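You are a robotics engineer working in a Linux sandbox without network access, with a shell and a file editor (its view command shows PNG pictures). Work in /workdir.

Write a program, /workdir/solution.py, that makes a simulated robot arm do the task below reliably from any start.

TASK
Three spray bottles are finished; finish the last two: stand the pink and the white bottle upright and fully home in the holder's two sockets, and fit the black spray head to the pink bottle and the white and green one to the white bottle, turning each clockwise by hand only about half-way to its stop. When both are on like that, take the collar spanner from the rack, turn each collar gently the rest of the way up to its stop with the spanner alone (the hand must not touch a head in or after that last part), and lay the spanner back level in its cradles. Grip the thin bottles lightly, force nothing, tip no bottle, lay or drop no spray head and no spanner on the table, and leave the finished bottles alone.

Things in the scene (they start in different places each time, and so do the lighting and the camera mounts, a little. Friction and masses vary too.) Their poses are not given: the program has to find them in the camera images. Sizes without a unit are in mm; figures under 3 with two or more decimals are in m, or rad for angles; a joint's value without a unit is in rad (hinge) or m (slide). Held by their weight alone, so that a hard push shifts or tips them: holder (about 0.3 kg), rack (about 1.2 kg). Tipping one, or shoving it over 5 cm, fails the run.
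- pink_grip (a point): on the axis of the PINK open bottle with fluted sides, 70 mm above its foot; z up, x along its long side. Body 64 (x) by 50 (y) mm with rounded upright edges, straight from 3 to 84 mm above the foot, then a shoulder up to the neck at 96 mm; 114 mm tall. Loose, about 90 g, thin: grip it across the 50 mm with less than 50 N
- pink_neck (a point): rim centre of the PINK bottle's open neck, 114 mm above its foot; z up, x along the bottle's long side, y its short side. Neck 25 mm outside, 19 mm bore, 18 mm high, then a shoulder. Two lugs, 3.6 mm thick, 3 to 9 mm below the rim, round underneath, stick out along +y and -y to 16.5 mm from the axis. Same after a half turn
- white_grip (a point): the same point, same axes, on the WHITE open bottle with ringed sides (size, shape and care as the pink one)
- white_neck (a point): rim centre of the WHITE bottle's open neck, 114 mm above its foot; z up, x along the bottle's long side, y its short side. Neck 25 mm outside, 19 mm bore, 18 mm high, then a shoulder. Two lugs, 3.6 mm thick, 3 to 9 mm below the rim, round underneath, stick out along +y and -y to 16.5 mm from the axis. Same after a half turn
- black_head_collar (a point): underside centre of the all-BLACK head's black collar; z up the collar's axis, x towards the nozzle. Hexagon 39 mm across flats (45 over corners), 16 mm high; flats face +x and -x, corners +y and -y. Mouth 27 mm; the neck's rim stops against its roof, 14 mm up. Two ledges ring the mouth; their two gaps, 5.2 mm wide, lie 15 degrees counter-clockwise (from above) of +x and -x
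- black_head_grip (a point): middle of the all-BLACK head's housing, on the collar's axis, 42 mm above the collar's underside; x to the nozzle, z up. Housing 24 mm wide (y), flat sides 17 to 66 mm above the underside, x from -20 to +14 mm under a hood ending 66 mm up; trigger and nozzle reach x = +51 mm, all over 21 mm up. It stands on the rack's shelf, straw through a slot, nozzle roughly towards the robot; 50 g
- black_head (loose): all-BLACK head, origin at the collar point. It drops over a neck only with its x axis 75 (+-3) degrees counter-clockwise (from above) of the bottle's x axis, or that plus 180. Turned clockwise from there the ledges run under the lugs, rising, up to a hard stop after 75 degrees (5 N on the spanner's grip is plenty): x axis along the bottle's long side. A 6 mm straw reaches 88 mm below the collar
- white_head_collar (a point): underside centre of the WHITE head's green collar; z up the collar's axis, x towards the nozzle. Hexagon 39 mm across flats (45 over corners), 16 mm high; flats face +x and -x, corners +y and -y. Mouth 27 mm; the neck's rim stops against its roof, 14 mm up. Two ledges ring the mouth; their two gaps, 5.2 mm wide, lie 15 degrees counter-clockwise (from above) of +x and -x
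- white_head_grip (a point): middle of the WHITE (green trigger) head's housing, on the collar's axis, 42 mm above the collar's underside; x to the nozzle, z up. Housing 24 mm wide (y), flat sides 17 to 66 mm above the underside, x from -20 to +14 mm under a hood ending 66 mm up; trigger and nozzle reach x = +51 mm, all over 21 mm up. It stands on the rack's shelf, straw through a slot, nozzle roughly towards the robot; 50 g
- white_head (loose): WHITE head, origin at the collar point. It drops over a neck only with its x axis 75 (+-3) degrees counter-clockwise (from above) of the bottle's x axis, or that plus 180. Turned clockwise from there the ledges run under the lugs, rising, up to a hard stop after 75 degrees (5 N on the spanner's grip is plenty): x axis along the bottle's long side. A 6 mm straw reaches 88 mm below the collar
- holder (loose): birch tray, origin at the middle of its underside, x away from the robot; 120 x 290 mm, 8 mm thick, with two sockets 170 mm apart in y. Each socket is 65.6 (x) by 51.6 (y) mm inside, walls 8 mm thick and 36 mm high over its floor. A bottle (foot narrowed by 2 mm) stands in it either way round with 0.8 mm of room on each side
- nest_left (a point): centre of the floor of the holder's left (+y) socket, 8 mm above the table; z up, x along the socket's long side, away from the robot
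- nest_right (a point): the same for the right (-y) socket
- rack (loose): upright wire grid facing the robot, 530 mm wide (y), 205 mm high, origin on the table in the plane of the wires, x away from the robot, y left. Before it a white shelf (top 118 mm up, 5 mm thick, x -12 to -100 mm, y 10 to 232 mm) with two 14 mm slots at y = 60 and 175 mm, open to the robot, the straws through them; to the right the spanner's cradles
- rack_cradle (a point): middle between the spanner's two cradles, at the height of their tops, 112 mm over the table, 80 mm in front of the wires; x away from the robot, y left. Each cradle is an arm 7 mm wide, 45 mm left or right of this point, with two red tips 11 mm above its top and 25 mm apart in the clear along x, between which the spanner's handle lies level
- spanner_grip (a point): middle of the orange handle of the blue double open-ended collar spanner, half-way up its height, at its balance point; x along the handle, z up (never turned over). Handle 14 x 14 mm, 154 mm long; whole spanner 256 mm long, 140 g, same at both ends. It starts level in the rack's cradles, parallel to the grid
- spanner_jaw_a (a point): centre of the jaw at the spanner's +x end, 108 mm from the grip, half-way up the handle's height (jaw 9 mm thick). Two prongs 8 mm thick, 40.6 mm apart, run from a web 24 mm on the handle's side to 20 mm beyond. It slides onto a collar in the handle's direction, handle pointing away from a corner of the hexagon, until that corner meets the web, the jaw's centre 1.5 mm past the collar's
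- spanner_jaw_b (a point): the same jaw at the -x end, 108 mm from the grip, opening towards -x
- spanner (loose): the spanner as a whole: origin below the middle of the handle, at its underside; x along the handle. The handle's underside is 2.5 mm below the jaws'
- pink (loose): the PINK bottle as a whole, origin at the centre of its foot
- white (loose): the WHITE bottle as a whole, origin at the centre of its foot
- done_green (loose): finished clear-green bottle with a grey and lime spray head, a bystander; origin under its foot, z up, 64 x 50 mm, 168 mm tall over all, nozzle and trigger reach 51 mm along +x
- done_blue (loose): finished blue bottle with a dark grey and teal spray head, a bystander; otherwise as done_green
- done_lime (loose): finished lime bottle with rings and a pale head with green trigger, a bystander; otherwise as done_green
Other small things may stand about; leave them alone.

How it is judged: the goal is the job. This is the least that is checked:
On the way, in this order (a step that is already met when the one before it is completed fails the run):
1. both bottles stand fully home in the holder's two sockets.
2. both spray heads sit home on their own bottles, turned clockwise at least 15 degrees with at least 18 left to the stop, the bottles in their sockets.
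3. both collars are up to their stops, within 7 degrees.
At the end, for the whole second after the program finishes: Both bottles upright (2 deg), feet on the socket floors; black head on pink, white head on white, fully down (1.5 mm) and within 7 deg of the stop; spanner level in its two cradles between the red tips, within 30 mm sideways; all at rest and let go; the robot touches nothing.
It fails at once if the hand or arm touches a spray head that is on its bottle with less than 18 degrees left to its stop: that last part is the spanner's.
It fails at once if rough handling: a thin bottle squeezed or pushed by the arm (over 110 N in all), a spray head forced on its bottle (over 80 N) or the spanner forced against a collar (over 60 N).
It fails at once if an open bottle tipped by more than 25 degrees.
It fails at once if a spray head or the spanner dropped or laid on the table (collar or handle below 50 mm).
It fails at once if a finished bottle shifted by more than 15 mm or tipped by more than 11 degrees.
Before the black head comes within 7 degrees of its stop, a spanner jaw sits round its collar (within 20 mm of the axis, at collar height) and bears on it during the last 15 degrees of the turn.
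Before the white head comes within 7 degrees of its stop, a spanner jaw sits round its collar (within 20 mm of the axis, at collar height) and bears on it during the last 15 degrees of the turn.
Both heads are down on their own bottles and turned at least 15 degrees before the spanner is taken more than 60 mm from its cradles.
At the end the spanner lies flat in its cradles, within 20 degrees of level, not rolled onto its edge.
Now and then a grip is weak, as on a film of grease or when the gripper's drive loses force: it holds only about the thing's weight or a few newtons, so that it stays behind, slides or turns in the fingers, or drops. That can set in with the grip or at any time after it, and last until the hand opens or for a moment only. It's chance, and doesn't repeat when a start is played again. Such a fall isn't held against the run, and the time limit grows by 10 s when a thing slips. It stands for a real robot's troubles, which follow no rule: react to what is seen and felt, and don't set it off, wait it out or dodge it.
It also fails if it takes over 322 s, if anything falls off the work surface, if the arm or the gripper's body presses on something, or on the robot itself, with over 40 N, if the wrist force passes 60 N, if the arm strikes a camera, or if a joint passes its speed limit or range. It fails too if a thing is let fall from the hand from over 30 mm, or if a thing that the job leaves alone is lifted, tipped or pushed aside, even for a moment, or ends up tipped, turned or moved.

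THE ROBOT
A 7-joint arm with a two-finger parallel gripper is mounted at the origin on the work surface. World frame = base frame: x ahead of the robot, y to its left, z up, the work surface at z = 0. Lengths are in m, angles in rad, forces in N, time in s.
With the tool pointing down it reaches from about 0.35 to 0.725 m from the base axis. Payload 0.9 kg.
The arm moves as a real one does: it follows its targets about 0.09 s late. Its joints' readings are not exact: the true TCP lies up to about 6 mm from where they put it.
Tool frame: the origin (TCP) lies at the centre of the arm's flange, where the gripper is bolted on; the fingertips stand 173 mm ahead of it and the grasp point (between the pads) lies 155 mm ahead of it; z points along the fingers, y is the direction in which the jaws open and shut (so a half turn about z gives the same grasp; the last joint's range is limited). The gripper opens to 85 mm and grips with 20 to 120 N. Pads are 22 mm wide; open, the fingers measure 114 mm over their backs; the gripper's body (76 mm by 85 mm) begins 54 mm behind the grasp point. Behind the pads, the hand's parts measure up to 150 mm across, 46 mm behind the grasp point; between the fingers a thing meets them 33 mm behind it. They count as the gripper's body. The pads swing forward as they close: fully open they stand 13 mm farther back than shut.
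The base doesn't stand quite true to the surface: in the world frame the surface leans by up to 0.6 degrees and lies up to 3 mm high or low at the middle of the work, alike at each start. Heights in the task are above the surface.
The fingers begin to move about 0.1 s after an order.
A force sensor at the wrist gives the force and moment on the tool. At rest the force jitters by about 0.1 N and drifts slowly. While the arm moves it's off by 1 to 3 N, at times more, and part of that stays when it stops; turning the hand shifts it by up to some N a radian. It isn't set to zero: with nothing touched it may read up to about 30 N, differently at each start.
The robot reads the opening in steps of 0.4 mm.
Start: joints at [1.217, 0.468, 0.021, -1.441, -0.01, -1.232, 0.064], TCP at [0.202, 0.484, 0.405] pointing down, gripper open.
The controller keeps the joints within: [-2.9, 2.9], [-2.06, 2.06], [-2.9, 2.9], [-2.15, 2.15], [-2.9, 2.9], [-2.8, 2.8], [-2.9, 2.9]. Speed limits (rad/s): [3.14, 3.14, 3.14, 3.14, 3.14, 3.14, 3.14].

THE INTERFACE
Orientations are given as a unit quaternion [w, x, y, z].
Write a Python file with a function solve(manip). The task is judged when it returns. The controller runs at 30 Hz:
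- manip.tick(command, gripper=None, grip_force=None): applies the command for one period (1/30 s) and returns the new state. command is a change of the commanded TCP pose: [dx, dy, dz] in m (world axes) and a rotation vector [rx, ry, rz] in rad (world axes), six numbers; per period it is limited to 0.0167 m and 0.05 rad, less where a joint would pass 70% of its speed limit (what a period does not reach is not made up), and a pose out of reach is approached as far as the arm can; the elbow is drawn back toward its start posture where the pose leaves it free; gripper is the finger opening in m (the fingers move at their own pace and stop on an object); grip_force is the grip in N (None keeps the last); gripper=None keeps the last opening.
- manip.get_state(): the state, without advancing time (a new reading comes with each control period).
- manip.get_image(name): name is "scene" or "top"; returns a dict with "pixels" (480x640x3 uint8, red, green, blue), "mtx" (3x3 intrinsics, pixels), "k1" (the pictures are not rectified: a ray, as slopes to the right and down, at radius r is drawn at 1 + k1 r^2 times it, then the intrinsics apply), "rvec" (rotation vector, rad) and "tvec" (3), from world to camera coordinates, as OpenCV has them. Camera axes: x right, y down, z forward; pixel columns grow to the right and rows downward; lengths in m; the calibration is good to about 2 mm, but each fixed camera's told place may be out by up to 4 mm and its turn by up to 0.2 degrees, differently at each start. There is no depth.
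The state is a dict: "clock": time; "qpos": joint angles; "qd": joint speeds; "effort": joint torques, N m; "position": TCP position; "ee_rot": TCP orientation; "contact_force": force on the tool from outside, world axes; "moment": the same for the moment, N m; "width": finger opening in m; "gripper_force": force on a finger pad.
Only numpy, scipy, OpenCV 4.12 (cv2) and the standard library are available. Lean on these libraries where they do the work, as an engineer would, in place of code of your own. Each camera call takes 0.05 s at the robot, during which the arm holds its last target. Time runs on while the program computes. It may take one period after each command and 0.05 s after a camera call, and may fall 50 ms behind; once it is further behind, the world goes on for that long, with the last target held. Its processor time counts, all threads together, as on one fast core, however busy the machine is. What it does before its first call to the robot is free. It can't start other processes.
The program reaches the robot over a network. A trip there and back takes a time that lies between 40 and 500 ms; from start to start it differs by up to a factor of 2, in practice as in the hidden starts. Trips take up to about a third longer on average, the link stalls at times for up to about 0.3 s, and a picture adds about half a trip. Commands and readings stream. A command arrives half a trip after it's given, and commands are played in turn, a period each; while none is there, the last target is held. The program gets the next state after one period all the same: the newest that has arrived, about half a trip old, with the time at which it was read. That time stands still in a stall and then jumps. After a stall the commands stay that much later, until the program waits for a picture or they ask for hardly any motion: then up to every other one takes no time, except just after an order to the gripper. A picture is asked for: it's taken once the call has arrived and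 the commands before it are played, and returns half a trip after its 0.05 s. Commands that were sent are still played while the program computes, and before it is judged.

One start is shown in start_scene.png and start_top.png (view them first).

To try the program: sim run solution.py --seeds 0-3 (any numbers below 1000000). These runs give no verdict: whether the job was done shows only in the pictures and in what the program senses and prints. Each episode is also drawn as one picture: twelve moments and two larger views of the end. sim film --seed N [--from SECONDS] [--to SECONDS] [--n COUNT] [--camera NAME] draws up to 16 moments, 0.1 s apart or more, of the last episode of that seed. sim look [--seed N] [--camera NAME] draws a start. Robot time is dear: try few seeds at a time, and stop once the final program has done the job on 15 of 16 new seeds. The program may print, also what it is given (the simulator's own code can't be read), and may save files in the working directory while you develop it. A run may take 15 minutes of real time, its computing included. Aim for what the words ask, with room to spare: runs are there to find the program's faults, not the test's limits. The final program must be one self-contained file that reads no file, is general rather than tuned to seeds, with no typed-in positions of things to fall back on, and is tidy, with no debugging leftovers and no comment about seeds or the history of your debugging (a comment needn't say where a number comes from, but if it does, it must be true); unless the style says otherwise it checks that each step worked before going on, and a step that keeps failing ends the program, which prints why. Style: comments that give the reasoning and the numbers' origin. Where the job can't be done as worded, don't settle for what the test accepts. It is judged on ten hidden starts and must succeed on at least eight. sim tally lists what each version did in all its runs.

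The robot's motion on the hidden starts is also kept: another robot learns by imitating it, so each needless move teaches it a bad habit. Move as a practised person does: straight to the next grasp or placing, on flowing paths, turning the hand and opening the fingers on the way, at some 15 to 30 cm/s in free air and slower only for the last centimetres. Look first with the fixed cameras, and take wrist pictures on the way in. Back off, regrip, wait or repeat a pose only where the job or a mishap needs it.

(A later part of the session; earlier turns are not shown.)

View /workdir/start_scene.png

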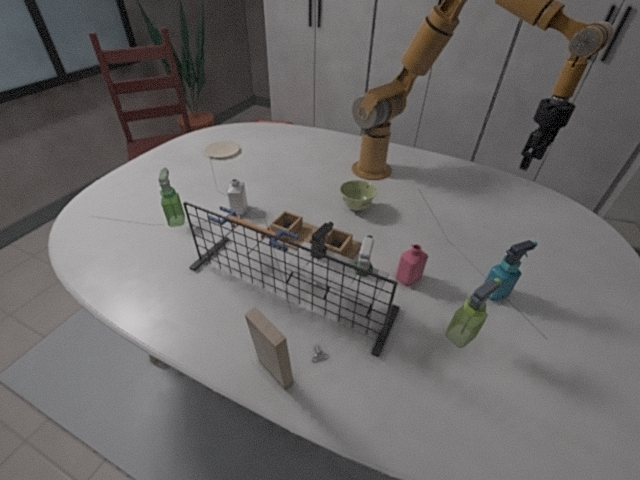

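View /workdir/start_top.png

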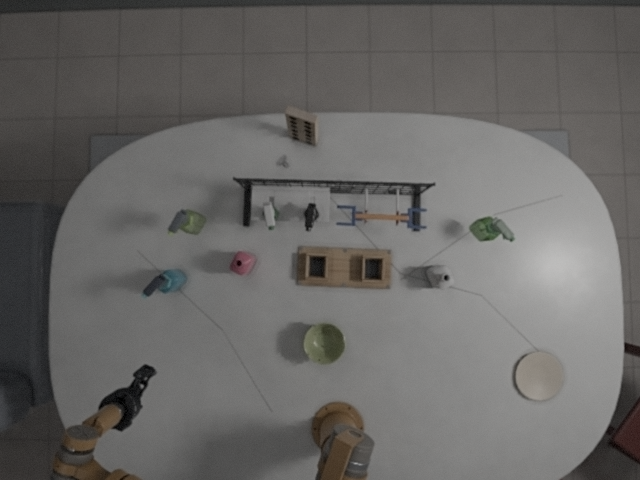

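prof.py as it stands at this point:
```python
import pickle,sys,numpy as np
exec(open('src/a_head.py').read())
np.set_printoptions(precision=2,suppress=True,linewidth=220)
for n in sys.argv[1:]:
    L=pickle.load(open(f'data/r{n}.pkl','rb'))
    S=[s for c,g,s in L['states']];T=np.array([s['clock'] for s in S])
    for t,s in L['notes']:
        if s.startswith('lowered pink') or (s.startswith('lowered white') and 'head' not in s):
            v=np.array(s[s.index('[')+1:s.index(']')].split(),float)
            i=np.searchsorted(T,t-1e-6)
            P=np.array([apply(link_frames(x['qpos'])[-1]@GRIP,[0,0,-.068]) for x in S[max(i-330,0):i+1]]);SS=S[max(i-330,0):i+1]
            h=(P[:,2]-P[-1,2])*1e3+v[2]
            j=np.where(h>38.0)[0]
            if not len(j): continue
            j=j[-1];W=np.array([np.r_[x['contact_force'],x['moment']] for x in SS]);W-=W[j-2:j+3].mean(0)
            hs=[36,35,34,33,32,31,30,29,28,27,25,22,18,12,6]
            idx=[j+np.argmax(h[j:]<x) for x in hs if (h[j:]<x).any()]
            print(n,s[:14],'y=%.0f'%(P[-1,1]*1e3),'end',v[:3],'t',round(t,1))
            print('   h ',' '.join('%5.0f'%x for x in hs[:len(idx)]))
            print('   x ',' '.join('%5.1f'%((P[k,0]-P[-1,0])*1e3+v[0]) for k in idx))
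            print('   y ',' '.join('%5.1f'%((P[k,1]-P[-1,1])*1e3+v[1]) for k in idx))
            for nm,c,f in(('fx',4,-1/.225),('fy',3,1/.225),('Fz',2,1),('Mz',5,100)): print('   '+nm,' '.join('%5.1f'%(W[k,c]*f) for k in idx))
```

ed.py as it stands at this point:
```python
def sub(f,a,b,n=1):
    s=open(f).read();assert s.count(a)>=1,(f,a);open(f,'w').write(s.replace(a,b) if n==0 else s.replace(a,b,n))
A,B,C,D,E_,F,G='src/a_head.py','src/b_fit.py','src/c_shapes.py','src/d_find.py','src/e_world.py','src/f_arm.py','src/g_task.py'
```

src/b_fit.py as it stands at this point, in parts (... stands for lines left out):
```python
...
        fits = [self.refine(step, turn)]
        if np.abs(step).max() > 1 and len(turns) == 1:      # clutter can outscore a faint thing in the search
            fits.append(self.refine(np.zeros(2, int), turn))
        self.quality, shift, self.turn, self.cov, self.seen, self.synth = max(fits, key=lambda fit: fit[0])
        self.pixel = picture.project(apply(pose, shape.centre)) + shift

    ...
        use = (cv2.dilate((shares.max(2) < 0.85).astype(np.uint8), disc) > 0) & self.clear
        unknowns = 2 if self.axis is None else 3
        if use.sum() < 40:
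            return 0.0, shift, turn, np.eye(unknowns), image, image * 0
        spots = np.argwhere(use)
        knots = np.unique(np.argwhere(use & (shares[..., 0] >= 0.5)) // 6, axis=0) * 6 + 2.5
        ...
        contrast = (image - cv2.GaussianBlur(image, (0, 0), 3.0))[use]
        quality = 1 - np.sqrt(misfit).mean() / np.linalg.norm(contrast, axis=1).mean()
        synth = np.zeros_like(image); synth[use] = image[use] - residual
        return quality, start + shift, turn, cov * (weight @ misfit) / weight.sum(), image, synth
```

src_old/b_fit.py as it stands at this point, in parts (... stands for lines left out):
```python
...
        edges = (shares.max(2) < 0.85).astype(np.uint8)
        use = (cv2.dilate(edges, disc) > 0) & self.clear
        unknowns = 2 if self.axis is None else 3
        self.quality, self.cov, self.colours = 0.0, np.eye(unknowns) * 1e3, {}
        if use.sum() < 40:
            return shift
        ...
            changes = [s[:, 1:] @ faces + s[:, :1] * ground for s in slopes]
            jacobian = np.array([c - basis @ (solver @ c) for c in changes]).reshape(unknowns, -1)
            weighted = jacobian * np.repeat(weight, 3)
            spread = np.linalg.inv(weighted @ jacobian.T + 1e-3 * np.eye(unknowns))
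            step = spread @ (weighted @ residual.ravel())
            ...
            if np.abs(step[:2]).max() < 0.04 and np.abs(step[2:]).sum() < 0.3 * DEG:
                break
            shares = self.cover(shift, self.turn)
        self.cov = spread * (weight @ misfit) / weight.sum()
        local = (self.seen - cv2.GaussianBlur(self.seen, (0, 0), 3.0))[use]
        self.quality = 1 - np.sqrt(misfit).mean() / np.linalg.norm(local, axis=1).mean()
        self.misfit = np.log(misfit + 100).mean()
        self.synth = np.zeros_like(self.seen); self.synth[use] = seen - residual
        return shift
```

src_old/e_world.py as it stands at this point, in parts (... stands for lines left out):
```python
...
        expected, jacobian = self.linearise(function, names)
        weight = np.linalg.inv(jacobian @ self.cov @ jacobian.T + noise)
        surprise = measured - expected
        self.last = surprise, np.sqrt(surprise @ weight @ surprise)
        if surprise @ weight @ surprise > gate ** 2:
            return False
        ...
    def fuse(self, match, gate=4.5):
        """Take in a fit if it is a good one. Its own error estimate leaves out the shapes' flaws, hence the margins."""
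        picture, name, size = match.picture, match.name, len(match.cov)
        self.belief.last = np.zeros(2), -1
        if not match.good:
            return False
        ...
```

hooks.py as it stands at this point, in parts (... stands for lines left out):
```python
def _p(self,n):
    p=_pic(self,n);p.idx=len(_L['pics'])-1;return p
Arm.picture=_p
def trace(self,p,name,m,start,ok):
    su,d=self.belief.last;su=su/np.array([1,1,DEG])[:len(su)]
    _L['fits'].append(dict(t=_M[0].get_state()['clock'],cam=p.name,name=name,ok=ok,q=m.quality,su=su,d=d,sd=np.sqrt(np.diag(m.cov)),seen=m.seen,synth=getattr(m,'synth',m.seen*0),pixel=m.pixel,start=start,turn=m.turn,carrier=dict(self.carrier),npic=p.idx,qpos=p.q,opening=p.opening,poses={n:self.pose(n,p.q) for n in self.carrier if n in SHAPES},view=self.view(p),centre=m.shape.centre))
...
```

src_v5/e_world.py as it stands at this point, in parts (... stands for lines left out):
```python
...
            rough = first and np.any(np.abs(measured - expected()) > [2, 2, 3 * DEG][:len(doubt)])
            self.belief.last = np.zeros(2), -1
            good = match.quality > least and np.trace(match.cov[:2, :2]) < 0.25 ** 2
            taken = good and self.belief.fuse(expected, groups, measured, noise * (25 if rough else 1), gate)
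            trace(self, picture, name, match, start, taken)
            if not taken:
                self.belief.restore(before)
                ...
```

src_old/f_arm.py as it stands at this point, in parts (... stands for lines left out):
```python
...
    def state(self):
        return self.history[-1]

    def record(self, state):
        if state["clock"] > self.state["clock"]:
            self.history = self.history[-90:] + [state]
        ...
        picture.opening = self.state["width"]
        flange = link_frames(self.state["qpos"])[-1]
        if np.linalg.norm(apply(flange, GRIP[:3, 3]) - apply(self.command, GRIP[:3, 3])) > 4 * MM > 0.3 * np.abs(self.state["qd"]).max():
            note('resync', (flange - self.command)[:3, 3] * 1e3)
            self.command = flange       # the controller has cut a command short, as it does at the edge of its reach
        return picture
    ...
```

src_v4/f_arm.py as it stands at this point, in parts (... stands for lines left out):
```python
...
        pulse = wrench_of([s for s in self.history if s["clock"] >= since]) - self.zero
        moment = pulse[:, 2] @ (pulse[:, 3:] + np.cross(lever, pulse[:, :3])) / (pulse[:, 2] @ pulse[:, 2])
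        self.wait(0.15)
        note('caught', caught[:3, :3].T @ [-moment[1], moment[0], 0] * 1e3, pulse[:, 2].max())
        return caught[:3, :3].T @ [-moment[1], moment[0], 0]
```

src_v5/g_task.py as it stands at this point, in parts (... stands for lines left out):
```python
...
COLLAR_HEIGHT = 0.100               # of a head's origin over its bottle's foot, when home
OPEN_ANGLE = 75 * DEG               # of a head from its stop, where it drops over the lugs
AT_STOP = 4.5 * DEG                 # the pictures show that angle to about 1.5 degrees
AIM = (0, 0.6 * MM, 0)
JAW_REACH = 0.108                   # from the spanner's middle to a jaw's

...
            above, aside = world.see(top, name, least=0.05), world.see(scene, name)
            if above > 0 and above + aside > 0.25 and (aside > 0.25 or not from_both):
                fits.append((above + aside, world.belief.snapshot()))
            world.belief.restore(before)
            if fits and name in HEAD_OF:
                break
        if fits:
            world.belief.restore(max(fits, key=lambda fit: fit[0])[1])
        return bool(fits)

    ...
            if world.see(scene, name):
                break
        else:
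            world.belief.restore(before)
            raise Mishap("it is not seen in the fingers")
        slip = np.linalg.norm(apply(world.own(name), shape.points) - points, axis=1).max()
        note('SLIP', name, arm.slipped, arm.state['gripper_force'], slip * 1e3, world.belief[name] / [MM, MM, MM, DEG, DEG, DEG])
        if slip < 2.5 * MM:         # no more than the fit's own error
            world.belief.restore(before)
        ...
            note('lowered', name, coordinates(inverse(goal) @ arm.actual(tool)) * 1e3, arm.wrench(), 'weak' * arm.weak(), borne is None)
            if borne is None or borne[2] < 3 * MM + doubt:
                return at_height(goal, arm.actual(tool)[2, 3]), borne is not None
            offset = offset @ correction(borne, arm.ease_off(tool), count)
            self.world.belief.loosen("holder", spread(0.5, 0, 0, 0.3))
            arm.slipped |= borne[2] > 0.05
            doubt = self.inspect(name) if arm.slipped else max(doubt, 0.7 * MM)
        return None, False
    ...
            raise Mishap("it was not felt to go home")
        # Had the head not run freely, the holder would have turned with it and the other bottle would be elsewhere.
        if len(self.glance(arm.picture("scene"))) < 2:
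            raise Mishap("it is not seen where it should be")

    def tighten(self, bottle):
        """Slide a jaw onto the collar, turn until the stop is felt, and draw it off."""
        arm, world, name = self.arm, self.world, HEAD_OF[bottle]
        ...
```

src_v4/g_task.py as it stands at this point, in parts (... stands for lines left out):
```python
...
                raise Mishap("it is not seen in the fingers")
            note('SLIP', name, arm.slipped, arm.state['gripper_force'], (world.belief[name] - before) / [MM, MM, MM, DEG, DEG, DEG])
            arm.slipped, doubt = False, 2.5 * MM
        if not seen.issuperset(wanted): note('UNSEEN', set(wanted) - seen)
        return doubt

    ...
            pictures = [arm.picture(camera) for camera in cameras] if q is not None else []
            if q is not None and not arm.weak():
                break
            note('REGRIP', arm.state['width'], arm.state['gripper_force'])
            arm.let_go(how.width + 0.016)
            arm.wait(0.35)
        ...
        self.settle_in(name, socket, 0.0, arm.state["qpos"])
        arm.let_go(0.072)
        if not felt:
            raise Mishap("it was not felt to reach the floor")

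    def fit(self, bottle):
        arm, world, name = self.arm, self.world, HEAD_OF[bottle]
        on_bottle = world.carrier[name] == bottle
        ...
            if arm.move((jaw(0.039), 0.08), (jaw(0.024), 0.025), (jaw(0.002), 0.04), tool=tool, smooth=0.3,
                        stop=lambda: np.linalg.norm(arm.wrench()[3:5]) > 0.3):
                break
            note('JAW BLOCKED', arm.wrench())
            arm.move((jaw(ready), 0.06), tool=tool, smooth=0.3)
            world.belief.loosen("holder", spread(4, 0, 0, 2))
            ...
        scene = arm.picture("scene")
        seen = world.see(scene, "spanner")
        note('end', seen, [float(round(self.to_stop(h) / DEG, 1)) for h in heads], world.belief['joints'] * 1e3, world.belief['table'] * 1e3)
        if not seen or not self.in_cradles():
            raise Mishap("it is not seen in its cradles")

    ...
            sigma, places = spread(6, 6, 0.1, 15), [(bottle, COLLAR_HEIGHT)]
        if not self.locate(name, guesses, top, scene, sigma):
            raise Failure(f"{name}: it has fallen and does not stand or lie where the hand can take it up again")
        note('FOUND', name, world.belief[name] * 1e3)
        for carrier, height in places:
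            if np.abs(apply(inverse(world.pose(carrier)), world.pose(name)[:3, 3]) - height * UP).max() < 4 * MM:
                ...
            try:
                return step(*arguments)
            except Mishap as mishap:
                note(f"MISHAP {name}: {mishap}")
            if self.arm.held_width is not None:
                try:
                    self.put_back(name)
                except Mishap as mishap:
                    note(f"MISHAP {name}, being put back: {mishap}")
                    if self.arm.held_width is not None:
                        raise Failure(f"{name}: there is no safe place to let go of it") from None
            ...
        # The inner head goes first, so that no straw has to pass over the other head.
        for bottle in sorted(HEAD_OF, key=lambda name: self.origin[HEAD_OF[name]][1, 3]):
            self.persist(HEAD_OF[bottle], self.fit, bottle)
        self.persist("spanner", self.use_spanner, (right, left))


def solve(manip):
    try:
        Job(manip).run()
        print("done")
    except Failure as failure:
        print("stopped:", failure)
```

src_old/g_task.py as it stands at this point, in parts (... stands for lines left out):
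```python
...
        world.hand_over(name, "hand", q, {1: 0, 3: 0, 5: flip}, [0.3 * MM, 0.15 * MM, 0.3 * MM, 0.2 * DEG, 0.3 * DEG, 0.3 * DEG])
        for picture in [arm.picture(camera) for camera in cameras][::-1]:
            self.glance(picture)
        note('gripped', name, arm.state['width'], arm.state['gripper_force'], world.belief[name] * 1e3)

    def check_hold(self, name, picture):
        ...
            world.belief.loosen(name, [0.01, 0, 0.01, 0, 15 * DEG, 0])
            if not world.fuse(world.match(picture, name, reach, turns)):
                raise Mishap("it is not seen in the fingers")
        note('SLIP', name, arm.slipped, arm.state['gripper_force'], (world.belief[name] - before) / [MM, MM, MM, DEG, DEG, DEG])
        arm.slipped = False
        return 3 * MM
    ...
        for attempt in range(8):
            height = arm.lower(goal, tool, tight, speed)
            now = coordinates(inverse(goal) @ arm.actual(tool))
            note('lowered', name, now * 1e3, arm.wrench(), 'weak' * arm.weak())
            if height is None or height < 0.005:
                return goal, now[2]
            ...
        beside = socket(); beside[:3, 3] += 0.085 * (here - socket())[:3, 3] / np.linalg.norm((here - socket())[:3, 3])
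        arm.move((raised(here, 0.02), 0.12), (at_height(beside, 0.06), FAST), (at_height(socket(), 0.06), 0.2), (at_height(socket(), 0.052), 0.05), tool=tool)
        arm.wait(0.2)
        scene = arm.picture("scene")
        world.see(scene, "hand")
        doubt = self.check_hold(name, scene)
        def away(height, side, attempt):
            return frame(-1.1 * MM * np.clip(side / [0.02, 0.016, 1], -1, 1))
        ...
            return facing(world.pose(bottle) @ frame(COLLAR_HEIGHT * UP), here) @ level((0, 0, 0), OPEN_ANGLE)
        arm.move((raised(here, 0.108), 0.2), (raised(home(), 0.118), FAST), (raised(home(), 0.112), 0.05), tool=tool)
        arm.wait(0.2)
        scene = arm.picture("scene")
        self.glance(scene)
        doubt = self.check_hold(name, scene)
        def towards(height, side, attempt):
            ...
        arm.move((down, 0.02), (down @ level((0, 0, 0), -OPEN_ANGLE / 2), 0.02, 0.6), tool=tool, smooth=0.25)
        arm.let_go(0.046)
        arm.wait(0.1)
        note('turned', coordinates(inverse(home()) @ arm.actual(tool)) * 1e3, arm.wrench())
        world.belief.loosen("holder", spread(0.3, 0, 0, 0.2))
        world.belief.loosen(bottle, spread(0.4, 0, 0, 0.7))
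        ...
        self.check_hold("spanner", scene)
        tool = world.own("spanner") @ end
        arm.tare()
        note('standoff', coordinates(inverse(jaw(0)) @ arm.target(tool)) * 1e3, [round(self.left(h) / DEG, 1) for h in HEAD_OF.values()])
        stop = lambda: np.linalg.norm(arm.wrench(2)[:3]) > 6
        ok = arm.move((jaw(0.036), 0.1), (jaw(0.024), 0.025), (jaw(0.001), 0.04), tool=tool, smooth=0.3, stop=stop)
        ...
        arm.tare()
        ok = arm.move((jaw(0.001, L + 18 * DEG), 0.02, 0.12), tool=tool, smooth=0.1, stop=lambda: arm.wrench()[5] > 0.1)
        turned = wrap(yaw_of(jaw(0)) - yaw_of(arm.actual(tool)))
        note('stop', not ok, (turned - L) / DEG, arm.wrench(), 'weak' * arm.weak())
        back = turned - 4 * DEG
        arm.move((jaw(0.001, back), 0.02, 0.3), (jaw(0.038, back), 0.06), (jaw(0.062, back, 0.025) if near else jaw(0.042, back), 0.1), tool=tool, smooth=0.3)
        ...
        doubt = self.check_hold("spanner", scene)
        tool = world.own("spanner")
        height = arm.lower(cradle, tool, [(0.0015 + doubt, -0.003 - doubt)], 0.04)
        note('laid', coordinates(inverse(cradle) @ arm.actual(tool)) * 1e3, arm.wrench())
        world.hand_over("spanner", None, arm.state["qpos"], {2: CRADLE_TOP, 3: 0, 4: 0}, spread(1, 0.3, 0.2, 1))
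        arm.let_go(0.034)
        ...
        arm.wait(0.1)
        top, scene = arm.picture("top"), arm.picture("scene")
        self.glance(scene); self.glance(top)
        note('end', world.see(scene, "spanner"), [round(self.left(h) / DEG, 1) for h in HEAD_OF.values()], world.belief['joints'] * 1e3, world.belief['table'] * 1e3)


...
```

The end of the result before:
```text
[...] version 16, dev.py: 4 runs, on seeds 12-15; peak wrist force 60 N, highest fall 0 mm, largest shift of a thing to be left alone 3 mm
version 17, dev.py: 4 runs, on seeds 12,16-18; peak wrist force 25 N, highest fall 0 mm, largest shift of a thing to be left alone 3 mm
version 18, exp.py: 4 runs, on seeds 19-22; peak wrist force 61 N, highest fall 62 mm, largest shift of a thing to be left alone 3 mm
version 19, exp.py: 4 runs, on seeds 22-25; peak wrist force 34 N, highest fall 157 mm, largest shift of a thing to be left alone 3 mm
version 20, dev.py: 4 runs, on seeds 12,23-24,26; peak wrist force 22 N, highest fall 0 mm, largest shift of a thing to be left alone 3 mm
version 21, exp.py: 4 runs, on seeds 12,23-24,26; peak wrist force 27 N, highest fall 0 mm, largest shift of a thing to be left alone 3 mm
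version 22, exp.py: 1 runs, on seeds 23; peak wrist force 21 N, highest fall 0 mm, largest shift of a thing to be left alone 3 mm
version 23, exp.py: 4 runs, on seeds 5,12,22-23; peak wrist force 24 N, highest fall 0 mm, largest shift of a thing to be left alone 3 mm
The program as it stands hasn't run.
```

```bash
cd /workdir && export OMP_NUM_THREADS=1 && python3 prof.py 58 59 60 61
```

```text
58 lowered pink [ y=91 end [-0.37  1.42  0.01] t 13.7
   h     36    35    34    33    32    31    30    29    28    27    25    22    18    12     6
   x    2.7   2.3   1.3   0.6  -0.3  -1.1  -1.6  -1.6  -1.5  -1.8  -2.4  -3.3  -2.7  -2.6  -2.1
   y   -0.0  -0.0   0.0  -0.0   0.0   0.0   0.2   0.4   0.5   0.3   0.1  -0.5  -0.8  -0.9  -0.7
   fx   0.1   0.1   0.0   0.0   0.1   0.6   0.7   0.7   0.8   0.6   1.1  -0.4  -0.1  -0.1   0.4
   fy   0.0   0.0  -0.0  -0.0   0.0  -0.1  -0.1  -0.1  -0.0   0.0   0.4   0.2   0.3   0.2  -0.1
   Fz   0.1   0.4   0.1   0.2  -0.1   0.5   0.3   0.5   0.6   0.6   0.9   1.4   0.2   0.7  -0.2
   Mz  -1.5   0.5  -0.8  -0.6  -1.1   1.3   1.5   1.1   0.8   2.5   5.2   1.9   1.9   1.5   1.4
58 lowered white  y=-78 end [-0.18 -0.37  0.09] t 26.2
   h     36    35    34    33    32    31    30    29    28    27    25    22    18    12     6
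   x    2.8   2.2   1.3   0.2  -0.6  -1.2  -1.5  -1.7  -1.9  -1.9  -2.7  -3.4  -3.0  -2.5  -1.8
   y   -0.1  -0.1  -0.1   0.2   0.5   0.7   0.5   0.4   0.3   0.3   0.3   0.8   0.6   0.8   0.8
   fx   0.0   0.1   0.1   0.0   0.6   0.6   0.7   0.7   0.7   0.8   0.9  -0.4  -0.3  -0.2  -0.2
   fy  -0.4  -0.5  -1.0  -0.9  -0.3  -0.0   0.0   0.0  -0.1  -0.0  -0.0  -0.2  -0.1  -0.2  -0.1
   Fz   0.2   0.0   0.4   0.4   0.7   0.2   0.2   0.4   0.3   0.4   0.6   0.1  -0.0  -0.1   0.2
   Mz  -0.1  -0.5  -0.4   0.3  -0.1   0.6   1.4   1.2  -0.5  -0.8  -1.7  -1.9  -1.0   0.2   2.8
59 lowered white  y=109 end [-0.26  0.76  0.4 ] t 15.2
   h     36    35    34    33    32    31    30    29    28    27    25    22    18    12     6
   x    2.5   2.1   1.3   0.8  -0.2  -1.5  -1.8  -1.7  -1.7  -1.9  -2.7  -2.6  -1.9  -1.6  -0.5
   y   -0.1  -0.1  -0.1  -0.0  -0.1   0.2   0.3   0.3   0.4   0.4  -0.1  -0.6  -0.5  -0.8  -0.5
   fx   0.0   0.0   0.0   0.8   0.7   0.7   0.8   0.6   0.7   0.8   1.1  -0.3  -0.2  -0.1   0.5
   fy   0.1   0.0  -0.0  -0.1  -0.1  -0.1  -0.2  -0.7  -0.5  -0.1   0.2   0.0   0.0   0.1   0.2
   Fz   0.1   0.1   0.2   0.7   0.4   0.5   0.5   0.7   0.5   0.4   1.7   1.2   0.6   0.2   0.1
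   Mz   0.1   0.5   0.7  -0.0   1.9   2.5   1.8   1.2   1.4   1.8  10.4   3.9   4.3   7.5   6.7
59 lowered pink [ y=-60 end [0.31 0.01 0.34] t 28.1
   h     36    35    34    33    32    31    30    29    28    27    25    22    18    12     6
   x    2.6   1.7   0.9   0.0  -1.0  -1.5  -1.8  -1.9  -2.0  -2.1  -2.9  -3.1  -2.2  -2.0  -1.3
   y    0.6   0.3   0.3   0.5   0.4   0.3   0.2   0.2   0.3   0.3   0.2   0.4   0.4   0.4   0.3
   fx   0.1   0.1   0.1   0.6   0.6   0.8   0.8   0.8   0.7   0.8   1.0  -0.4  -0.2  -0.2  -0.2
   fy  -1.0  -1.0  -0.7  -0.0  -0.0  -0.0  -0.0  -0.1   0.0  -0.1  -0.0  -0.0   0.0   0.0   0.1
   Fz   0.3   0.3   0.3   0.6   0.3   0.3   0.5   0.5   0.4   0.7   1.0   0.6   0.5   0.5   1.0
   Mz  -2.0  -0.2  -0.1   0.4  -0.4   0.6  -0.5  -1.5  -1.2  -2.2  -0.5   0.4   1.5   2.9   8.0
60 lowered white  y=101 end [-0.54  1.19  0.13] t 13.4
   h     36    35    34    33    32    31    30    29    28    27    25    22    18    12     6
   x    2.6   2.0   1.4   0.9  -0.0  -1.6  -1.8  -1.6  -1.6  -1.9  -3.0  -3.1  -2.4  -2.2  -1.5
   y    0.0   0.0  -0.0   0.0  -0.0   0.3   0.4   0.4   0.3   0.2  -0.2  -0.5  -0.8  -0.9  -0.8
   fx   0.0   0.0   0.1   0.8   0.7   0.7   0.7   0.6   0.6   0.6   1.0  -0.2  -0.1  -0.0   0.2
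   fy   0.0   0.0   0.0  -0.1  -0.0  -0.1  -0.0  -0.0  -0.1  -0.0   0.2   0.0   0.1   0.1   0.1
   Fz   0.2   0.4   0.1   0.4   0.3   0.4   0.3   0.2   0.2   0.3   0.9   0.7   0.2   0.1  -0.1
   Mz   0.0   0.8  -0.1   0.6   0.8   1.8   1.1   1.3   1.3   1.9   9.9   5.0   5.2   6.1   9.1
60 lowered pink [ y=-69 end [-0.69 -0.3   0.12] t 24.6
   h     36    35    34    33    32    31    30    29    28    27    25    22    18    12     6
   x    2.6   2.3   1.2   0.1  -0.8  -1.4  -1.6  -1.7  -1.8  -1.9  -3.2  -3.6  -3.1  -2.7  -1.8
   y    0.1   0.1   0.2   0.2   0.3   0.3   0.3   0.3   0.3   0.3   0.3   0.6   0.4   0.8   0.8
   fx   0.0   0.1   0.1   0.6   0.6   0.6   0.6   0.7   0.6   0.7   0.7  -0.4  -0.2   0.0   0.0
   fy  -0.0  -0.0  -0.0   0.1   0.0  -0.0   0.0   0.0  -0.1  -0.0   0.0  -0.3  -0.1  -0.1   0.1
   Fz   0.3   0.0   0.1   0.3   0.0   0.3   0.5   0.5   0.4   0.5   0.1  -0.1  -0.4   0.3   0.1
   Mz  -0.6  -2.1  -0.5   0.2   0.2   0.3   1.6  -0.3  -0.4  -1.5  -0.6  -1.0   2.2   2.3   8.0
61 lowered white  y=64 end [-0.05  0.43  0.21] t 13.2
   h     36    35    34    33    32    31    30    29    28    27    25    22    18    12     6
   x    2.8   2.3   1.4   0.3  -0.7  -1.1  -1.0  -1.2  -1.5  -1.8  -2.3  -3.1  -2.6  -2.8  -1.8
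   y    0.7   0.8   0.4   0.2   0.1   0.1   0.1   0.1   0.1   0.2   0.0  -0.2  -0.3  -0.4  -0.0
   fx   0.0   0.1   0.1   0.0   0.0   0.2   0.6   0.8   0.8   0.8   1.3  -0.0  -0.1  -0.1   0.3
   fy   0.0   0.0  -0.0   0.0  -0.0   0.0   0.0  -0.0   0.1   0.2   0.4   0.0  -0.0  -0.1  -0.1
   Fz   0.1   0.1   0.3  -0.1  -0.0   0.1   0.2   0.3   0.5   0.2   1.0   1.7  -0.1   0.0   0.4
   Mz   0.0  -0.3  -0.0  -0.2  -0.5  -1.2   0.6   1.4   2.5   3.6   6.9   8.2   5.2   3.0   3.8
61 lowered pink [ y=-105 end [ 0.34  0.65 -0.02] t 25.3
   h     36    35    34    33    32    31    30    29    28    27    25    22    18    12     6
   x    2.7   2.0   1.1   0.1  -1.0  -1.5  -1.7  -1.8  -1.8  -1.7  -2.6  -3.4  -2.8  -2.9  -2.2
   y    0.3   0.3   0.3   0.2   0.3   0.2   0.2   0.3   0.2   0.2   0.4   0.6   0.6  -0.2  -1.4
   fx   0.0  -0.0  -0.0  -0.0  -0.0  -0.0  -0.0  -0.0   0.4   0.8   1.1   0.0  -0.4  -0.3  -0.2
   fy   0.0  -0.0   0.0  -0.0  -0.0   0.1   0.0   0.0  -0.0   0.0  -0.0  -0.4  -0.1   0.0   0.1
   Fz   0.3   0.5   0.1   0.2   0.2   0.2   0.3   0.1   0.4   0.6   1.0   0.5   0.1   0.3   0.8
   Mz  -0.9  -0.7  -0.6  -0.8   0.7  -0.5  -1.3  -1.4   0.7   0.5  -1.7  -3.1  -0.5   0.3   4.9
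```

```bash
cd /workdir && export OMP_NUM_THREADS=1 && cp -r src src_v6 && cp hooks.py hooks_v6.py && python3 - <<'E'
from ed import *
import re
def drop(f,start):
    L=open(f).read().split('\n');k=[i for i,l in enumerate(L) if l.strip().startswith(start)];assert len(k)==1,(f,start,k);del L[k[0]];open(f,'w').write('\n'.join(L))
def line(f,start,new):
    L=open(f).read().split('\n');k=[i for i,l in enumerate(L) if l.strip().startswith(start)];assert len(k)==1,(f,start,k)
    ind=L[k[0]][:len(L[k[0]])-len(L[k[0]].lstrip())];L[k[0]]=ind+new.replace('\n','\n'+ind);open(f,'w').write('\n'.join(L))
sub(B,", self.cov, self.seen, self.synth = max",", self.cov = max")
sub(B,"np.eye(unknowns), image, image * 0","np.eye(unknowns)")
drop(B,"synth = np.zeros_like")
sub(B,"/ weight.sum(), image, synth","/ weight.sum()")
drop(E_,"self.last = surprise");drop(E_,"self.belief.last =");drop(E_,"trace(self")
sub(E_,'''            taken = good and self.belief.fuse(expected, groups, measured, noise * (25 if rough else 1), gate)
            if not taken:''','''            if not (good and self.belief.fuse(expected, groups, measured, noise * (25 if rough else 1), gate)):''')
drop(F,"note('resync'");drop(F,"note('caught'")
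sub(F,'''    def record(self, state):''','''    def report(self, text):
        print(f"{self.state['clock']:5.1f} s  {text}")

    def record(self, state):''')
sub(G,"AIM = (0, 0.6 * MM, 0)","AIM = (0, 0.3 * MM, 0)              # where a socket is felt to be, from where the pictures put it")
drop(G,"if not seen.issuperset(wanted): note");drop(G,"note('SLIP'")
sub(G,'''            world.belief.restore(before)
        arm.slipped = False
        return''','''            world.belief.restore(before)
        else:
            arm.report(f"{name}: it has shifted by {slip / MM:.0f} mm in the fingers")
        arm.slipped = False
        return''')
line(G,"note('REGRIP'",'''arm.report(f"{name}: the grip is {'askew' if askew else 'weak'}")''')
drop(G,"note('gripped'");drop(G,"note('lowered'");drop(G,"note('laid'");drop(G,"note('in'");drop(G,"note('turned'");drop(G,"note('standoff'")
sub(G,'''            offset = offset @ correction(borne, arm.ease_off(tool), count)
''','''            offset = offset @ correction(borne, arm.ease_off(tool), count)
            arm.report(f"{name}: it caught {borne[2] / MM:.0f} mm above home")
''')
sub(G,'''            raise Mishap("it was not felt to reach the floor")
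''','''            raise Mishap("it was not felt to reach the floor")
        arm.report(f"{name}: felt to stand in the {socket}")
''')
sub(G,'''            raise Mishap("it is not seen where it should be")
''','''            raise Mishap("it is not seen where it should be")
        arm.report(f"{name}: felt to go home, {self.to_stop(name) / DEG:.0f} degrees left to its stop")
''')
line(G,"note('JAW BLOCKED'",'arm.report(f"{name}: the jaw does not slide on")')
line(G,"note('stop'",'''arm.report(f"{name}: {'stop' if felt else 'no stop'} felt after {turned() / DEG:.0f} degrees of the spanner")''')
sub(G,'''        scene = arm.picture("scene")
        seen = world.see(scene, "spanner")
''','')
drop(G,"note('end'")
sub(G,"if not seen or not self.in_cradles():",'if not world.see(arm.picture("scene"), "spanner") or not self.in_cradles():')
drop(G,"note('FOUND'")
sub(G,'note(f"MISHAP {name}: {mishap}")','self.arm.report(f"{name}: {mishap}")')
sub(G,'note(f"MISHAP {name}, being put back: {mishap}")','self.arm.report(f"{name}, being put back: {mishap}")')
sub(G,'''self.use_spanner, (right, left))
''','''self.use_spanner, (right, left))
        angles = ", ".join(f"{head} {self.to_stop(head) / DEG:.1f}" for head in BOTTLE_OF)
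        self.arm.report(f"done: the spanner is in its cradles; degrees left to the stops: {angles}")
''')
sub(G,'''        print("done")
''','')
E
cat src/[a-g]_*.py | awk 'length>120{print NR": "length": "$0}'; cat src/[a-g]_*.py | grep -n "note(\|trace("
```

```text
613: 124:         self.belief.assign(name, lambda: coordinates(pose_from(self.belief["slip"]) @ self.own(name), self.belief[name][5]),
623: 135:             return (HEAD_AND_STRAW, ACROSS, (0.2, 0.4)) if shape is HEAD else (shape, ACROSS, (0.35, 0.3 if shape is SPANNER else 1.5))
742: 122:         """A picture with the joints' readings at its moment, about a third of the call's time before the call returns."""
749: 137:         if np.linalg.norm(apply(flange, GRIP[:3, 3]) - apply(self.command, GRIP[:3, 3])) > 4 * MM > 0.3 * np.abs(self.state["qd"]).max():
803: 121:         Ends early, returning False, once stop() is true. `opening` is (leg, width): set the fingers from that leg on."""
868: 131:         self.move((frame(outward + 0.004 * UP) @ caught, 0.04), (frame(outward + 0.01 * UP) @ caught, 0.04), tool=tool, smooth=0.1)
1082: 124:         borne = arm.lower(goal, tool, [Stretch(0.08, 0.015, 0.015), touchdown(0.04)] if doubt else [touchdown(0.04)], doubt)
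1179: 139:         world.belief.reset(name, np.r_[world.belief[name][:5], yaw_of(inverse(world.pose(bottle)) @ half_way)], spread(0.5, 0.2, 0.2, 1.5))
1235: 121:         felt = not arm.move((jaw(0.002, remaining + 5 * DEG), 0.02, 0.5), (jaw(0.002, remaining + 20 * DEG), 0.02, 0.12),
1243: 136:         world.belief.assign(name, lambda: world.belief[name] - [0, 0, 0, 0, 0, gained], [name], spread(0.5, 0, 0, 2 if at_stop else 16))
1281: 130:         goal = facing(self.origin[name], self.arm.target(self.world.own(name))) if SHAPES[name] is not HEAD else self.origin[name]
40:    return sines / np.sinc(np.arctan2(np.linalg.norm(sines), (np.trace(pose[:3, :3]) - 1) / 2) / np.pi)
663:            good = match.quality > least and np.trace(match.cov[:2, :2]) < 0.25 ** 2
```

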